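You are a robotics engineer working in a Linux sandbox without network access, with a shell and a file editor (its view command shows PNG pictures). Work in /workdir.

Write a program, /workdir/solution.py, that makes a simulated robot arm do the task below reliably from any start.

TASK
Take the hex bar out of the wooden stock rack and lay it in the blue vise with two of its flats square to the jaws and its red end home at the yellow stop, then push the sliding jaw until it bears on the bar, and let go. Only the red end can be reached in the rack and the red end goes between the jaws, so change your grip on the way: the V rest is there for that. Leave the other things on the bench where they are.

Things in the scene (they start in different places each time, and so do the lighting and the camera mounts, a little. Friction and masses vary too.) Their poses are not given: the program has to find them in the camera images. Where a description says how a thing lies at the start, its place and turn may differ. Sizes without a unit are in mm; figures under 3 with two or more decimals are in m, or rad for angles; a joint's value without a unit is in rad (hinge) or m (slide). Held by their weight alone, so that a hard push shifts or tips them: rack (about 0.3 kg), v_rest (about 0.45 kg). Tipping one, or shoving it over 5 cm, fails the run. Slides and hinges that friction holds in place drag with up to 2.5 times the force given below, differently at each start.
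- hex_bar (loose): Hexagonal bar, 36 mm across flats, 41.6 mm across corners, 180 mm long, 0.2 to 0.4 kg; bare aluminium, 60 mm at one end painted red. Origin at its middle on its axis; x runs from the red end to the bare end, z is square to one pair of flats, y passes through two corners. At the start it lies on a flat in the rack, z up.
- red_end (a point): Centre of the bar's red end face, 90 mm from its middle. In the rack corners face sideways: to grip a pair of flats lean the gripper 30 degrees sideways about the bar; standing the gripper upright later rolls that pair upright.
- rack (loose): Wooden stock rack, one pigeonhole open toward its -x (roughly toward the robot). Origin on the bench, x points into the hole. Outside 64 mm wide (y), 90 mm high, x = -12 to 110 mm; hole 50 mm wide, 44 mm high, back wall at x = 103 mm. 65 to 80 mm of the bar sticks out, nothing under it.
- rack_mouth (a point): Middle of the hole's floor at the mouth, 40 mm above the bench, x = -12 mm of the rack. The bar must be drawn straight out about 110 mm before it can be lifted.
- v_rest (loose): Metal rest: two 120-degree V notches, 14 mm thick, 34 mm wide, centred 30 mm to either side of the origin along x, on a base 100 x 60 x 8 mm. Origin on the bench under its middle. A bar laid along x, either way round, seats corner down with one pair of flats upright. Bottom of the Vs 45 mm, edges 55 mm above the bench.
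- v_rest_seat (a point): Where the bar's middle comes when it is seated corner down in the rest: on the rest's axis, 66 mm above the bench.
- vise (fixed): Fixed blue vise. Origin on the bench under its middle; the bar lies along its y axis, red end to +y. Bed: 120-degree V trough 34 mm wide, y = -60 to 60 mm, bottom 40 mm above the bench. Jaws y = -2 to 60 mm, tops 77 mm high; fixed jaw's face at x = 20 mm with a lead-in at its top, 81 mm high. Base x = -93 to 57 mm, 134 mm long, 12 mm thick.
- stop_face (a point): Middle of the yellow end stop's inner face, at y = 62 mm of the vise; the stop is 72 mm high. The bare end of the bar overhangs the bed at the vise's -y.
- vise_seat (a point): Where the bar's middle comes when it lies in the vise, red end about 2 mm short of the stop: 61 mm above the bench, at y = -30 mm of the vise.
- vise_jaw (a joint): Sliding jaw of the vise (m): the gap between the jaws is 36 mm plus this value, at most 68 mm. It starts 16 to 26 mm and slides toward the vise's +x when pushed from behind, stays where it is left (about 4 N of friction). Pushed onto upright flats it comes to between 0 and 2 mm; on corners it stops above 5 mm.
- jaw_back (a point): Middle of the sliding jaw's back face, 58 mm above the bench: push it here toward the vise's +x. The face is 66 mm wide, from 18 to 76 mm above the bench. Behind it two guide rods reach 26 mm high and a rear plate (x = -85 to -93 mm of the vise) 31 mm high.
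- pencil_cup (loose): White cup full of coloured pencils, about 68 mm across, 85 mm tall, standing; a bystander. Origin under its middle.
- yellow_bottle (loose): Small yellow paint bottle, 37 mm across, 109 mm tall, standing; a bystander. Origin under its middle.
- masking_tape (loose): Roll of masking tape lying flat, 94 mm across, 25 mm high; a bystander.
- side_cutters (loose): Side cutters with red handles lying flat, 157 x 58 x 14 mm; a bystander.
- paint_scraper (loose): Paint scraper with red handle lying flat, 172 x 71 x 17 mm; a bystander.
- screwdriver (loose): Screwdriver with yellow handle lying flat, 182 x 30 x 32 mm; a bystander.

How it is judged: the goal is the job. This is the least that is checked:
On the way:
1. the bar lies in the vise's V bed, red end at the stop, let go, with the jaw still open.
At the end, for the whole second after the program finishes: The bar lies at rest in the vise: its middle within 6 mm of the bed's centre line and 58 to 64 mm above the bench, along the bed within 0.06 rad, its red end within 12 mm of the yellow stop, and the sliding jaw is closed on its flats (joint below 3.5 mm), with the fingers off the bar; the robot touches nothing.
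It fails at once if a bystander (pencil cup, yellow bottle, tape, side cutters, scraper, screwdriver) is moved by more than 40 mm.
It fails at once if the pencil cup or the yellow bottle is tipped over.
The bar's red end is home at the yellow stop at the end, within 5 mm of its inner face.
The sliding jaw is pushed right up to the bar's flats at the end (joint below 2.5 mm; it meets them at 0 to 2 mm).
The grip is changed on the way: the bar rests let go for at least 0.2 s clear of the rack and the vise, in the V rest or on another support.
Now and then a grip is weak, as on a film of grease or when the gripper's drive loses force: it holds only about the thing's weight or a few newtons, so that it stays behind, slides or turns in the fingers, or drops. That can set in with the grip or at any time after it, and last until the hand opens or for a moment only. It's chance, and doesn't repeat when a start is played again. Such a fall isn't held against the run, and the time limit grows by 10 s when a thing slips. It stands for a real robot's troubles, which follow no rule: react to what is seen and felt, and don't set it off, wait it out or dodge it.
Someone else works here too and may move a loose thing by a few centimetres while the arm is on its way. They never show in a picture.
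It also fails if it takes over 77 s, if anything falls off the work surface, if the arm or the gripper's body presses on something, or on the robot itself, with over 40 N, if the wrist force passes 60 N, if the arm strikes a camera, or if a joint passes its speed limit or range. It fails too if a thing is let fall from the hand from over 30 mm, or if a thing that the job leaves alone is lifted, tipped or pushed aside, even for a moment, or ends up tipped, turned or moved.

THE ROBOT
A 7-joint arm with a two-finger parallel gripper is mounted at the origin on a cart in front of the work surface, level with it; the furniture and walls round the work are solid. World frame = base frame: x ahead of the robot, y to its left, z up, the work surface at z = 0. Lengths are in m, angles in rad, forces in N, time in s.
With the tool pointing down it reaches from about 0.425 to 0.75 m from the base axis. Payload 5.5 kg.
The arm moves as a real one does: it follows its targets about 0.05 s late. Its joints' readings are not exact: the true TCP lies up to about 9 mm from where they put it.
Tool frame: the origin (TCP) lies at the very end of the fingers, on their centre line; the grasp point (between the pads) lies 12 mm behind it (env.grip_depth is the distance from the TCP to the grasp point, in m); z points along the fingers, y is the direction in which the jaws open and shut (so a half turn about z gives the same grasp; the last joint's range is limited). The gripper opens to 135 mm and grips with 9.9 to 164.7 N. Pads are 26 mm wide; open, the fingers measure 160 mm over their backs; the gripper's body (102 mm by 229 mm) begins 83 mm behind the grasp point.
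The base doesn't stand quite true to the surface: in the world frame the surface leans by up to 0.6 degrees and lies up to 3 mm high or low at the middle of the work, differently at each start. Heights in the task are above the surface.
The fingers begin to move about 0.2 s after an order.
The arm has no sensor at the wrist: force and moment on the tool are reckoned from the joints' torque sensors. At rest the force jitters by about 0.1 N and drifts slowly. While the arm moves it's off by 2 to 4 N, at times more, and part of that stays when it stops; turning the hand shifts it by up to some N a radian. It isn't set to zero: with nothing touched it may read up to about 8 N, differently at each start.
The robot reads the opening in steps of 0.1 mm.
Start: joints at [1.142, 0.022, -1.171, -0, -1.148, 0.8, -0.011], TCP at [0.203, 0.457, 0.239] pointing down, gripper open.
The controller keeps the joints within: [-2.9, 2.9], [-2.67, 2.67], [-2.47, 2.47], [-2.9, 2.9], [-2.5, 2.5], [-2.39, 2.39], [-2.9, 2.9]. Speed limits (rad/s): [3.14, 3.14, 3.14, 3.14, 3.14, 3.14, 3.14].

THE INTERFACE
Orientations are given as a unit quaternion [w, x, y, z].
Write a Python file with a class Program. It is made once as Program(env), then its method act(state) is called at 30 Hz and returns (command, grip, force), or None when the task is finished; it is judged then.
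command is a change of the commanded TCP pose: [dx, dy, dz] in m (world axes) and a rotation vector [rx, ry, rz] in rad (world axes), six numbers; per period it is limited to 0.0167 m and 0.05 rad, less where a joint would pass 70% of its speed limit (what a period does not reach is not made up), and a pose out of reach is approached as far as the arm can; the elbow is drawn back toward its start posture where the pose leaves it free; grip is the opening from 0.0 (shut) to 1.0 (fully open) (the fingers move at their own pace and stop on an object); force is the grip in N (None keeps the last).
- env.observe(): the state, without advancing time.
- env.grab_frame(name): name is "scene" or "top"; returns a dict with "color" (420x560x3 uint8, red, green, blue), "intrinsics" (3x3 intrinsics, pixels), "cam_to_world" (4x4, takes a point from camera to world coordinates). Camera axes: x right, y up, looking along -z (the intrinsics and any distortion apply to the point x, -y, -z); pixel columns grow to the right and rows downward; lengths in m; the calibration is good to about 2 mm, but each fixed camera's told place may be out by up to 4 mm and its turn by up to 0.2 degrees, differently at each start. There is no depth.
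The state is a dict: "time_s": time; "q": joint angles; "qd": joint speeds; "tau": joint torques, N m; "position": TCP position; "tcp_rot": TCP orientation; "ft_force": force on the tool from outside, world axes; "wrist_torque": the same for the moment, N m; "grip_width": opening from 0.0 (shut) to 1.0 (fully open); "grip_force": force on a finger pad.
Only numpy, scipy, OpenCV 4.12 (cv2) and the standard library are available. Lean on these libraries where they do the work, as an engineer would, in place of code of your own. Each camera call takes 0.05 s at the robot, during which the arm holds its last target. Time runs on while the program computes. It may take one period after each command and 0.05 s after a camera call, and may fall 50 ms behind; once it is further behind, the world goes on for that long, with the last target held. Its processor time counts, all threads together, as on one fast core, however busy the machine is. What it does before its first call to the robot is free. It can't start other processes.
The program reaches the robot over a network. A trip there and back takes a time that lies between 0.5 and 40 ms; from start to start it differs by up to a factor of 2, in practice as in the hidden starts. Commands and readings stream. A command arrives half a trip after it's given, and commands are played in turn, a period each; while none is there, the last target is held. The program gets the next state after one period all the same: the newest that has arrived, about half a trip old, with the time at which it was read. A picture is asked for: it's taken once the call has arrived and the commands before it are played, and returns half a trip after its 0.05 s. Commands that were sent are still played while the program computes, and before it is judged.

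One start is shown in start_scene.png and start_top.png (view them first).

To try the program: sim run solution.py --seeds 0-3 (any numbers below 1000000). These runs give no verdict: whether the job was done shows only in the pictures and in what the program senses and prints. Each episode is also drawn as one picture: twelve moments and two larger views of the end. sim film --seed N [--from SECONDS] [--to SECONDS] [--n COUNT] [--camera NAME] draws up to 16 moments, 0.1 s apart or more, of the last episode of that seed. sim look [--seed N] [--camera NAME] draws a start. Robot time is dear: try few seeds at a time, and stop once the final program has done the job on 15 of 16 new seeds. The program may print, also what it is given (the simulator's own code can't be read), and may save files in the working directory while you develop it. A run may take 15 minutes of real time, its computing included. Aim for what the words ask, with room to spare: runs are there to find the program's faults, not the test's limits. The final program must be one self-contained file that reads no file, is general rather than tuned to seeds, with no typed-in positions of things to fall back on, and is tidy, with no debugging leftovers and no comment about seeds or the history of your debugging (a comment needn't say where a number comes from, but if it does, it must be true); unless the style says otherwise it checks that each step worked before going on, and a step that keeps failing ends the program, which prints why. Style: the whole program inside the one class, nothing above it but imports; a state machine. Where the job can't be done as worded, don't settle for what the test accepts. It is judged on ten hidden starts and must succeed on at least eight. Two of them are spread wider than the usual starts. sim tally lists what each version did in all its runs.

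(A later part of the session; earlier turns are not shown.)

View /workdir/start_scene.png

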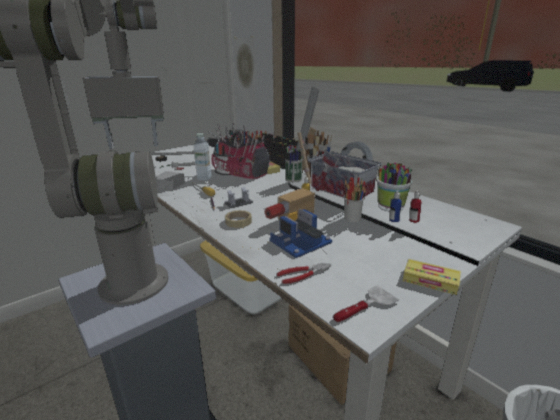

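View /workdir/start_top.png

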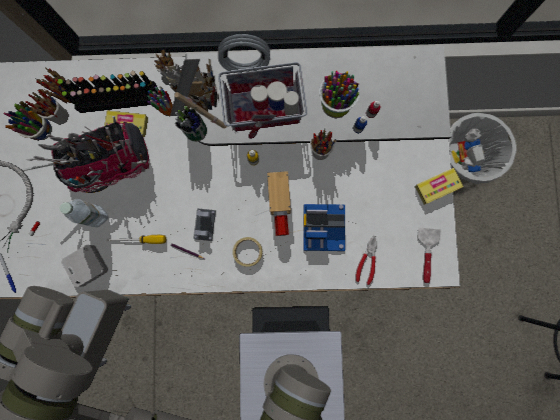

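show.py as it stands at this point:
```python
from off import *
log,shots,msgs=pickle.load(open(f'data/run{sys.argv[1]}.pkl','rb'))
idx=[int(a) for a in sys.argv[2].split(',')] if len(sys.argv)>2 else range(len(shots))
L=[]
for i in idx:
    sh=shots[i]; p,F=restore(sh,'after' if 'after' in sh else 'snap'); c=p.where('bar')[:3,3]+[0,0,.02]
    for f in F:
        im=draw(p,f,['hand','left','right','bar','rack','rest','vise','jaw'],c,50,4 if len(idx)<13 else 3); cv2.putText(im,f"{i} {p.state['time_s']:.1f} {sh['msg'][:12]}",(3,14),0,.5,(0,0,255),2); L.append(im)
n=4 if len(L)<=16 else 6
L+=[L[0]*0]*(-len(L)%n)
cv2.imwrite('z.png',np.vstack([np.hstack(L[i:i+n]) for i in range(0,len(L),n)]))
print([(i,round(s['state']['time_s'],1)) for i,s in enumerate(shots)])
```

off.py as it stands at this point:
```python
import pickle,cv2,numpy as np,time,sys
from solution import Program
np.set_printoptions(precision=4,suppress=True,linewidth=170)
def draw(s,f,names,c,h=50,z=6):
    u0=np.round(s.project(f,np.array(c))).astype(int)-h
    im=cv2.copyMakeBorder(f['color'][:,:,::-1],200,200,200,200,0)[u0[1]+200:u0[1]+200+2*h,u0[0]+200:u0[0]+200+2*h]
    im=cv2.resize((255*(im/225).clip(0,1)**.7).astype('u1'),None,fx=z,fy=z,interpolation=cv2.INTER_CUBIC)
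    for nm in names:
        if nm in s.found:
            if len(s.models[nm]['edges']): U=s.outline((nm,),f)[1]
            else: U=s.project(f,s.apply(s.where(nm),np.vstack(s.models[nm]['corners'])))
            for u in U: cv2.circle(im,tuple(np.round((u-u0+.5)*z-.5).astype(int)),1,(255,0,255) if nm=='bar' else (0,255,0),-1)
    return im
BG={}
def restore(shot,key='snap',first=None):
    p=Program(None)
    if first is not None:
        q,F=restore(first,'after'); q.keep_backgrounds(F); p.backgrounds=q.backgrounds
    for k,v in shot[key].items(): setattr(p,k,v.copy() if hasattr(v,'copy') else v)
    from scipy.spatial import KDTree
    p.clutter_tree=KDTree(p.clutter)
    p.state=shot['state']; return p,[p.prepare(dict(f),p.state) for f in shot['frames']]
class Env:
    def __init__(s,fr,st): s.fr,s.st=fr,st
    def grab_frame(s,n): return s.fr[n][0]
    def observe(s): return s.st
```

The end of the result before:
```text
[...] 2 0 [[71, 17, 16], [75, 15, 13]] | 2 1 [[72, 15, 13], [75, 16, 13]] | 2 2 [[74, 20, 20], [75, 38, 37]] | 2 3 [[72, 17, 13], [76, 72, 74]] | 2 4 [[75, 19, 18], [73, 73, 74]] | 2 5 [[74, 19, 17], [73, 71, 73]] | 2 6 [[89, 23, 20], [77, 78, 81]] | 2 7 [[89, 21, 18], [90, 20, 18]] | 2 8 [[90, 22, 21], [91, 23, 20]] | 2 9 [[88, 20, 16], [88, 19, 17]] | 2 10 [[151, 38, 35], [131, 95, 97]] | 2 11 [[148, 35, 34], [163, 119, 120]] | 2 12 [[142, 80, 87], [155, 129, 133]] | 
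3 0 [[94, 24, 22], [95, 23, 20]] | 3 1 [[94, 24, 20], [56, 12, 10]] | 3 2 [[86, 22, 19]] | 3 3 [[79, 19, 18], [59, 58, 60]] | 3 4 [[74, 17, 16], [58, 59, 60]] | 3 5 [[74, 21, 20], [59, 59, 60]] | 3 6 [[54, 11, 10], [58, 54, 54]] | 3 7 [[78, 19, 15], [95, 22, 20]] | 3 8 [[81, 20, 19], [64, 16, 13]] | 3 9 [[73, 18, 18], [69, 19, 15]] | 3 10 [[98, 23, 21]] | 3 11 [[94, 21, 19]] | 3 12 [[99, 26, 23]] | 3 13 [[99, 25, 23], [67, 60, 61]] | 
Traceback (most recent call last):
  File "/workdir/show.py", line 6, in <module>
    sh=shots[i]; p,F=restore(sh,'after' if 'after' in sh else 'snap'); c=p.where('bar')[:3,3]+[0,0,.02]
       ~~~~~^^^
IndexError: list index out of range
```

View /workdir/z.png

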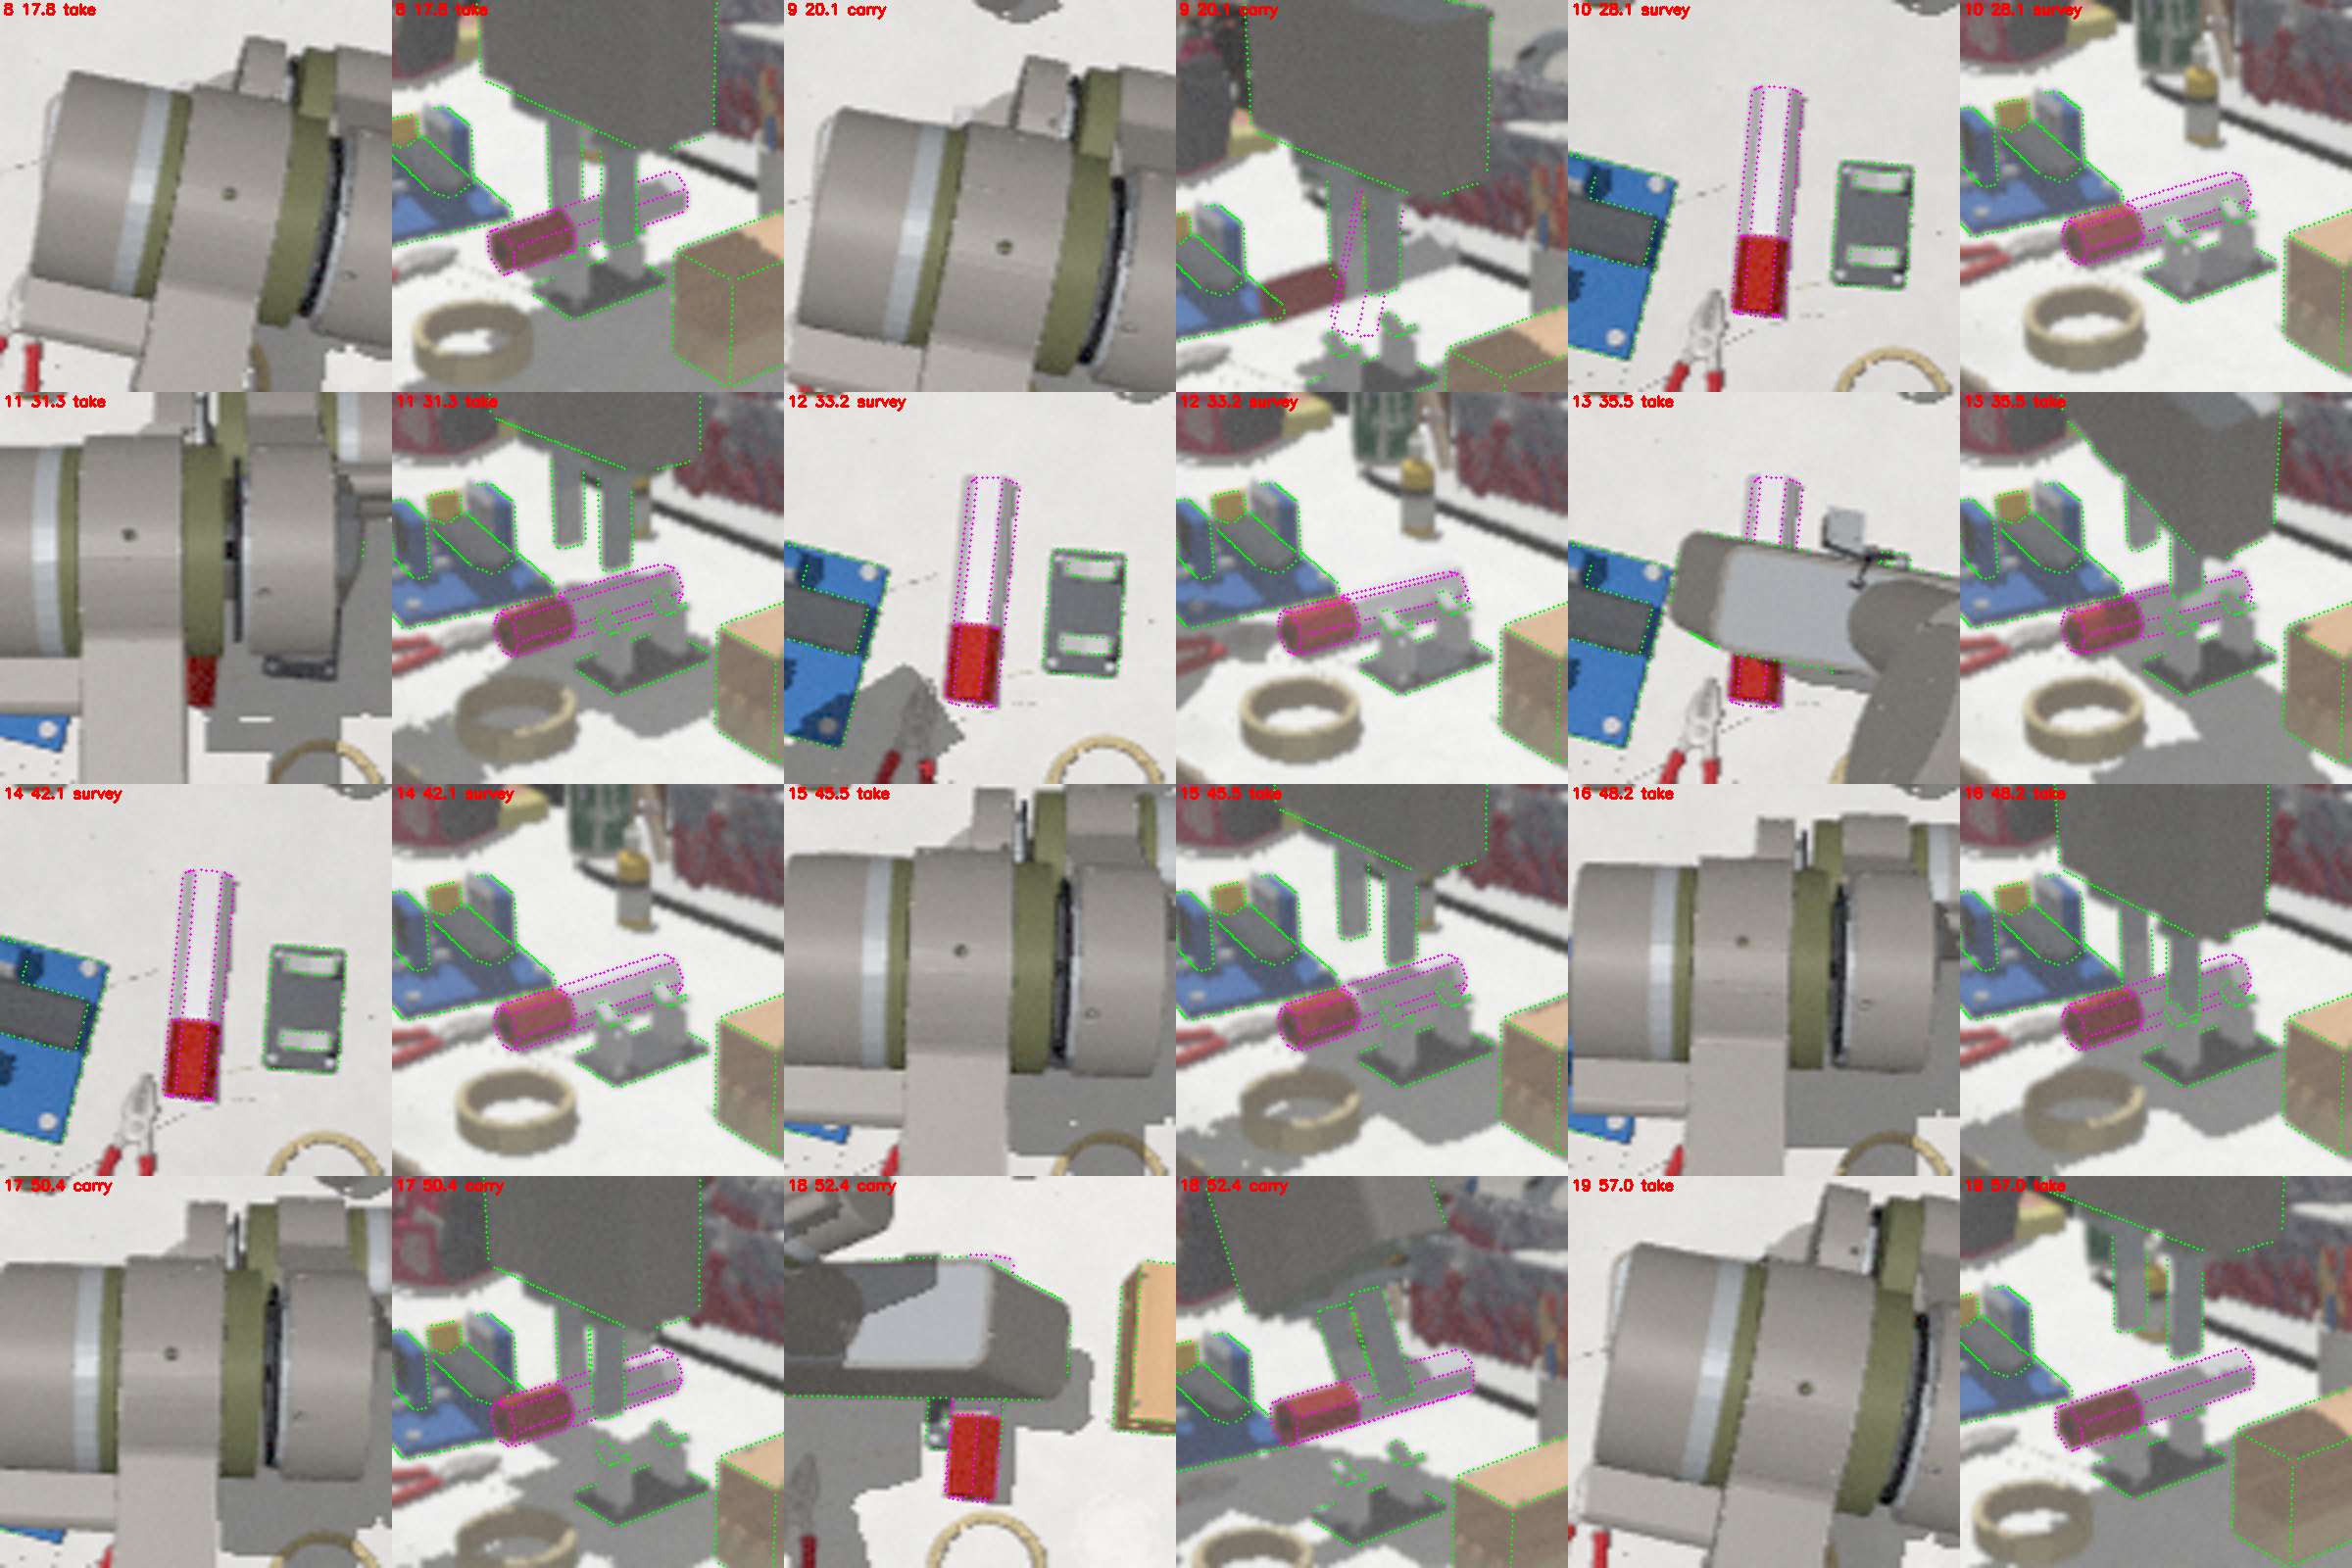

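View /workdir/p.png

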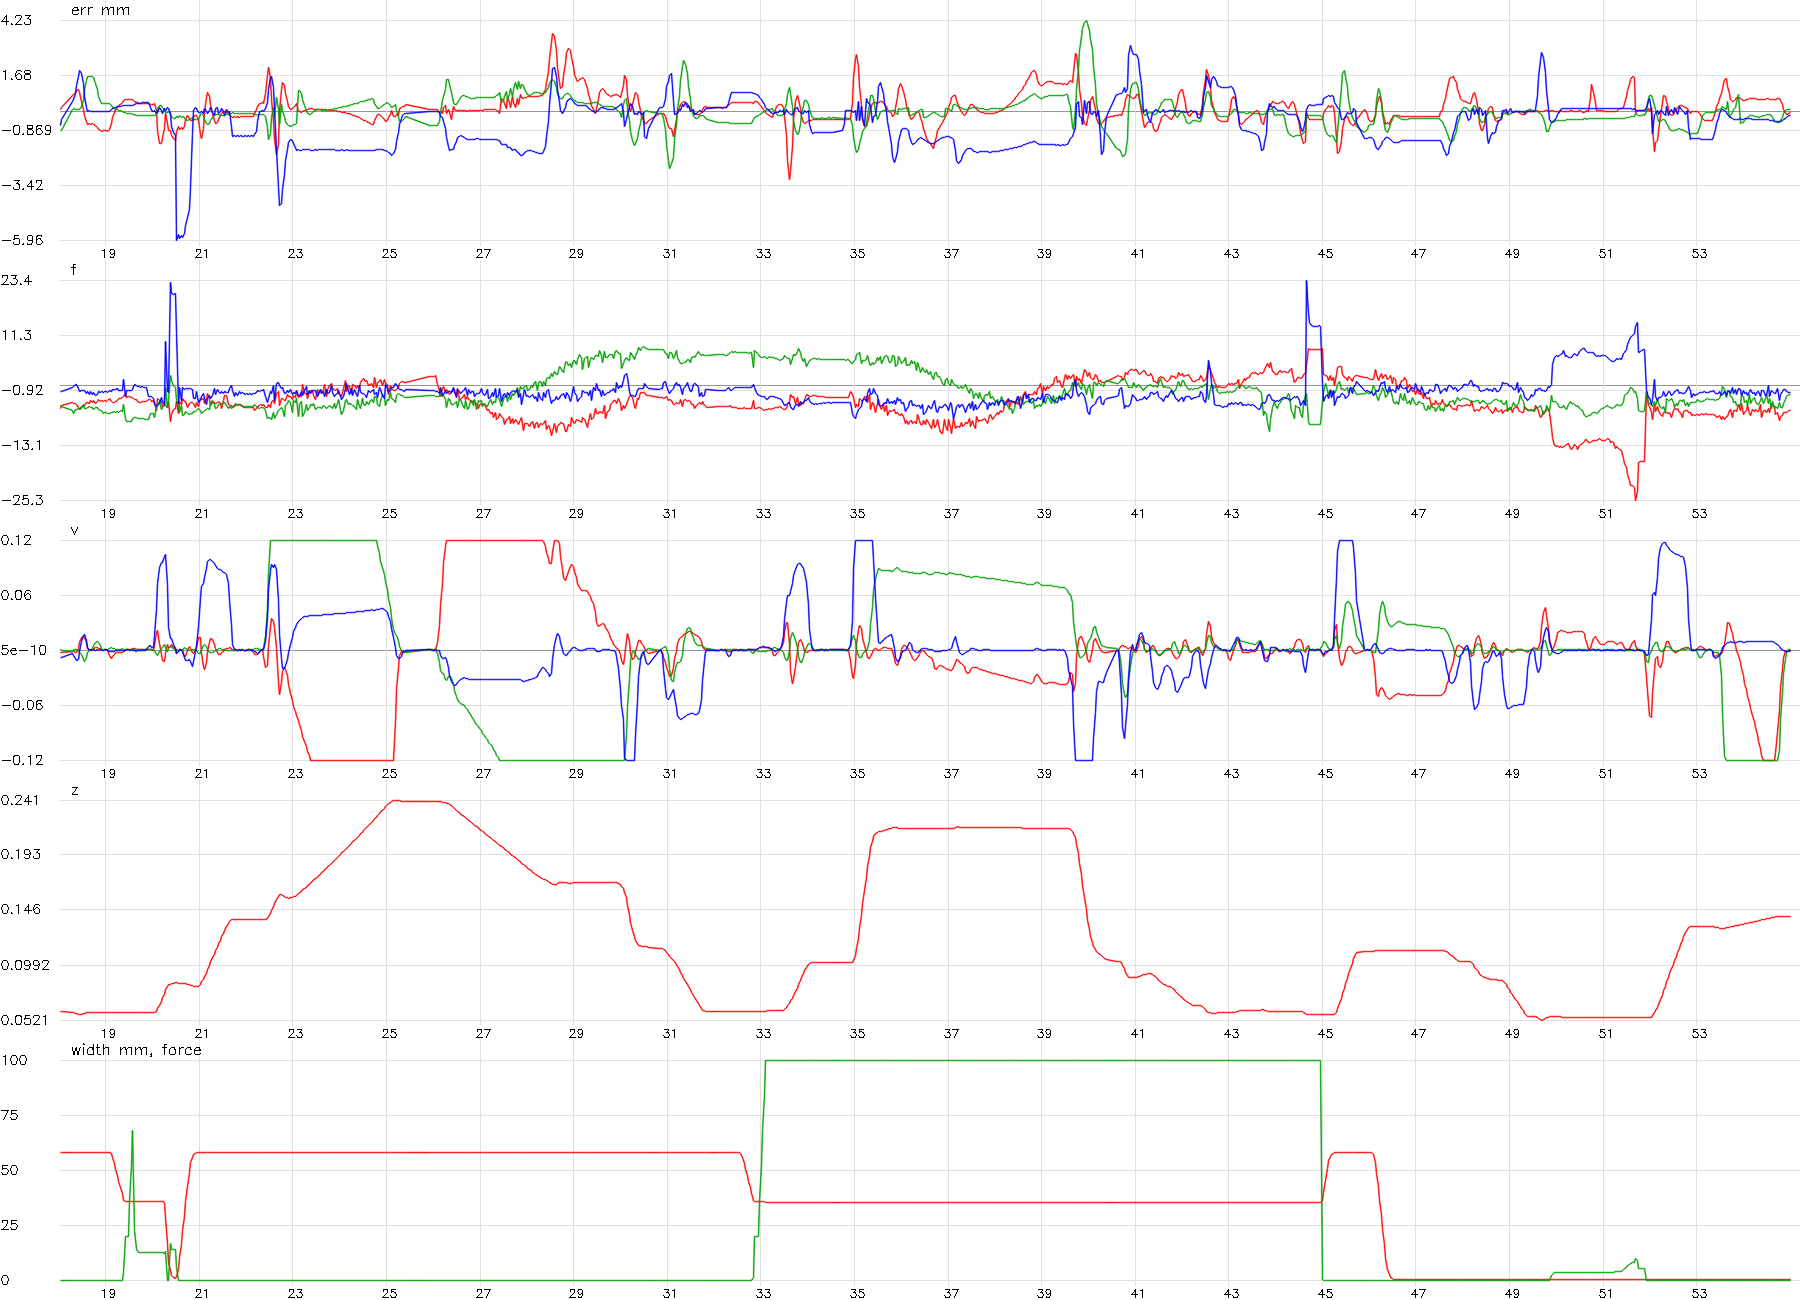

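```bash
cd /workdir; export OMP_NUM_THREADS=1; python3 show.py 1 12,13,14,15; cp z.png z1.png; python3 show.py 3 9,10,11,12,13,14;  python3 - <<'E'
from off import *
cv2.imwrite('z.png',np.vstack([cv2.imread('z1.png'),cv2.imread('z.png')]))
for r in (1,2,3):
  log,shots,msgs=pickle.load(open(f'data/run{r}.pkl','rb'))
  for i,sh in enumerate(shots):
    p,F=restore(sh,'after'); q,_=restore(sh)
    h=p.relative('hand','bar')
    print(r,i,sh['msg'][:8],'dhand/vise',((p.relative('vise','hand')-q.relative('vise','hand'))[:3,3]*1e3).round(1) if i else '',(p.x[12:19]*1e3).round(1),p.support,(h[:3,3]*1e3).round(1) if p.holding else (p.relative(p.support,'bar')[:3,3]*1e3).round(1),h[2,0].round(3) if p.holding else '', p.x[25].round(4))
E
```

View /workdir/z.png

```text
[(0, 0.1), (1, 3.1), (2, 4.6), (3, 7.5), (4, 9.2), (5, 9.9), (6, 12.2), (7, 17.0), (8, 18.2), (9, 25.5), (10, 30.7), (11, 32.0), (12, 34.7), (13, 40.5), (14, 45.9), (15, 55.1)]
[(0, 0.1), (1, 3.1), (2, 4.4), (3, 7.0), (4, 8.4), (5, 9.2), (6, 11.4), (7, 15.6), (8, 16.8), (9, 19.1), (10, 21.6), (11, 21.8), (12, 22.4), (13, 27.5), (14, 31.0), (15, 40.3)]
1 0 survey dhand/vise  [ 4.8  2.2 -0.8  5.9  0.7 -0.5 -0. ] rack [ 7.4  0.7 58. ]  0.0202
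1 1 take dhand/vise [ 0.  -0.   1.8] [ 4.7  0.8  0.2  6.4 -0.1 -0.3  0.6] rack [ 7.5  1.1 58.1]  0.0202
1 2 take dhand/vise [-0.1 -0.   0.7] [ 4.8  0.5  0.6  6.5 -0.6  0.   0.5] rack [ 7.7  1.2 58.1]  0.0203
1 3 draw dhand/vise [-0.   0.6  0.2] [ 5.2  0.5  0.7  7.1 -1.1  0.3  0.3] hand [-50.4   0.1   2.8] 0.222 0.0203
1 4 draw dhand/vise [-0.2  1.   0. ] [ 4.7  1.1  1.3  8.8 -2.2  0.6 -0.3] hand [-49.4   0.2   3.9] 0.231 0.0203
1 5 carry dhand/vise [ 0.1  0.4 -0.1] [ 4.9  1.1  1.3  9.1 -2.4  0.8 -0.6] hand [-49.4   0.1   4.5] 0.23 0.0203
1 6 carry dhand/vise [ 0.3  0.  -0.8] [ 5.5  2.   1.2  8.8 -2.4 -0.2 -0.4] hand [-48.7  -0.    7.5] 0.264 0.0203
1 7 take dhand/vise [ 0.1 -0.  -0.1] [ 5.4  2.1  1.2  9.  -2.5 -0.3 -0.6] rest [-9.2 -1.6 67.1]  0.0203
1 8 take dhand/vise [-0. -0.  0.] [ 5.3  2.2  1.4  9.2 -2.6 -0.3 -0.7] rest [-8.8 -1.5 67.1]  0.0203
1 9 survey dhand/vise [-0.   0.1 -0.3] [ 5.3  2.5  1.5  9.1 -2.7 -0.3 -0.6] rest [-7.8 -0.9 65.9]  0.0203
1 10 take dhand/vise [ 0.  -0.1  0. ] [ 5.1  2.7  1.7  9.4 -2.7 -0.1 -0.9] rest [-7.7 -0.8 66. ]  0.0203
1 11 take dhand/vise [-0.  -0.1  0.1] [ 4.9  2.9  2.1  9.6 -2.8  0.3 -1.2] rest [-7.8 -0.9 66.1]  0.0203
1 12 carry dhand/vise [-0. -0.  0.] [ 4.8  3.   2.1  9.8 -2.7  0.4 -1.3] hand [-1.6 -0.  -5.9] 0.26 0.0203
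1 13 carry dhand/vise [ 0.1 -0.1  0.3] [ 5.   2.5  2.   9.2 -2.5  0.9 -1. ] hand [-0.9 -0.  -7.2] 0.259 0.0203
1 14 bedded a dhand/vise [ 0.  -0.1  0.2] [ 4.9  2.2  1.8  8.9 -2.6  1.2 -1.1] vise [  0.3 -29.3  62.4]  0.0203
1 15 inspect dhand/vise [-0.3  0.1 -0.1] [ 4.8  2.2  1.9  8.9 -2.6  1.2 -1.1] vise [  2.6 -28.6  62.8]  0.0001
2 0 survey dhand/vise  [ 4.4  3.  -1.2  4.4  1.6 -1.5 -0. ] rack [ 5.   0.1 58. ]  0.0237
2 1 take dhand/vise [1.1 0.6 2.1] [ 5.3 -0.7 -0.7  4.1  0.5 -0.3  1.2] rack [ 5.   0.2 58. ]  0.0237
2 2 take dhand/vise [0.2 0.2 0.3] [ 5.5 -1.4 -0.5  4.2 -0.   0.2  1.4] rack [ 5.   0.2 58. ]  0.0237
2 3 draw dhand/vise [-0.2 -0.3  0.7] [ 5.4 -1.8 -0.5  3.7 -0.5  0.7  1.3] hand [-53.3  -0.   -7.6] 0.006 0.0237
2 4 draw dhand/vise [-0.2 -0.1  0.5] [ 5.2 -1.8 -0.4  3.6 -1.1  0.9  1.3] hand [-54.2  -0.1  -7.7] 0.005 0.0237
2 5 carry dhand/vise [-0.1 -0.   0.2] [ 5.2 -1.9 -0.2  3.7 -1.3  1.   1. ] hand [-53.6  -0.   -7.7] -0.001 0.0237
2 6 carry dhand/vise [-0.1  0.3  0.1] [ 5.1 -2.1 -0.4  4.2 -1.5  0.9  1.2] hand [-53.9   0.   -7.9] 0.006 0.0237
2 7 take dhand/vise [0.1 0.3 0.4] [ 5.1 -2.1 -0.3  5.1 -1.4  1.1  1. ] rest [-6.9 -0.3 66.6]  0.0237
2 8 take dhand/vise [0.  0.1 0.1] [ 5.  -2.3 -0.4  5.4 -1.4  0.9  0.9] rest [-7.  -0.3 66.5]  0.0237
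2 9 carry dhand/vise [-0.1 -0.  -0.1] [ 5.  -2.1 -0.4  5.4 -1.5  1.1  1. ] hand [ 1.9 -0.  -7.2] -0.001 0.0237
2 10 carry dhand/vise [-0.2 -0.1 -0.3] [ 4.9 -1.2 -0.1  5.2 -1.5  1.   1.3] hand [ 2.1 -0.  -6.7] 0.005 0.0238
2 11 bedded a dhand/vise [ 0.   0.1 -0.3] [ 4.9 -0.7 -0.   5.2 -1.5  1.1  1.5] vise [ -0.6 -28.4  62.8]  0.0238
2 12 inspect dhand/vise [ 0.1  0.3 -0.1] [ 5.  -0.7 -0.   5.2 -1.4  1.1  1.5] vise [  1.7 -28.3  63.3]  0.0014
3 0 survey dhand/vise  [ 5.3  2.3 -2.5  3.7 -0.9  0.4 -0.2] rack [ 5.2  1.5 58. ]  0.0234
3 1 take dhand/vise [ 0.7 -0.4  1.5] [ 5.5  0.9 -1.3  2.7 -1.3  0.8  1.3] rack [ 5.2  1.6 58. ]  0.0234
3 2 take dhand/vise [0.6 0.4 0.4] [ 6.3  0.4 -1.   2.5 -1.5  0.9  1.4] rack [ 5.3  1.7 58. ]  0.0234
3 3 draw dhand/vise [ 0.  -0.3  0.6] [ 6.4  0.7 -0.3  2.2 -1.8  1.5  1. ] hand [-52.3  -0.   -7.8] 0.001 0.0234
3 4 draw dhand/vise [-0.1 -0.2  0.4] [ 6.2  1.4  0.3  2.3 -2.2  2.   1.6] hand [-52.   -0.   -7.5] 0.004 0.0234
3 5 carry dhand/vise [-0.  -0.1  0.1] [ 6.   1.8  0.6  2.6 -2.2  2.2  2.1] hand [-52.1  -0.   -7.3] 0.005 0.0234
3 6 carry dhand/vise [ 0.2 -0.4  0.4] [ 5.8  1.5  0.8  3.1 -1.7  1.9  2. ] hand [-53.9  -0.   -9.7] -0.006 0.0234
3 7 take dhand/vise [-0.1 -0.2 -0. ] [ 5.7  1.8  1.   2.7 -1.4  1.9  2.2] rest [ 6.7 -0.  66.7]  0.0234
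3 8 take dhand/vise [ 0.1 -0.1  0.2] [ 5.6  1.5  1.1  3.  -1.3  2.   2.1] rest [ 6.7  0.  66.7]  0.0234
3 9 carry dhand/vise [0.1 0.  0.3] [ 5.4  1.   1.   3.4 -1.2  2.1  2.1] hand [ 3.3  0.  -7.4] -0.007 0.0234
3 10 carry dhand/vise [-0.  -0.   0.1] [ 5.4  0.9  1.   3.5 -1.2  2.2  1.8] hand [ 4.2 -0.  -7.4] 0.01 0.0234
3 11 carry dhand/vise [-0.  -0.   0.1] [ 5.4  0.9  1.   3.5 -1.2  2.2  1.8] hand [ 4.2 -0.  -7.4] 0.01 0.0234
3 12 carry dhand/vise [-0.1  0.   0.2] [ 5.3  0.8  1.   3.5 -1.2  2.3  1.6] hand [ 4.  -0.  -7.1] 0.009 0.0235
3 13 bedded a dhand/vise [0.1 0.1 0. ] [ 5.3  0.7  1.   3.6 -1.3  2.3  1.7] vise [ -0.4 -31.7  62.2]  0.0235
3 14 survey dhand/vise [-0.1 -0.2 -0.1] [ 5.3  0.8  1.1  3.6 -1.4  2.5  1.6] vise [  0.6 -28.5  61. ]  0.0236
3 15 inspect dhand/vise [-0.1  0.  -0. ] [ 5.3  0.8  1.1  3.6 -1.4  2.5  1.6] vise [  2.4 -28.5  61.9]  0.001
```

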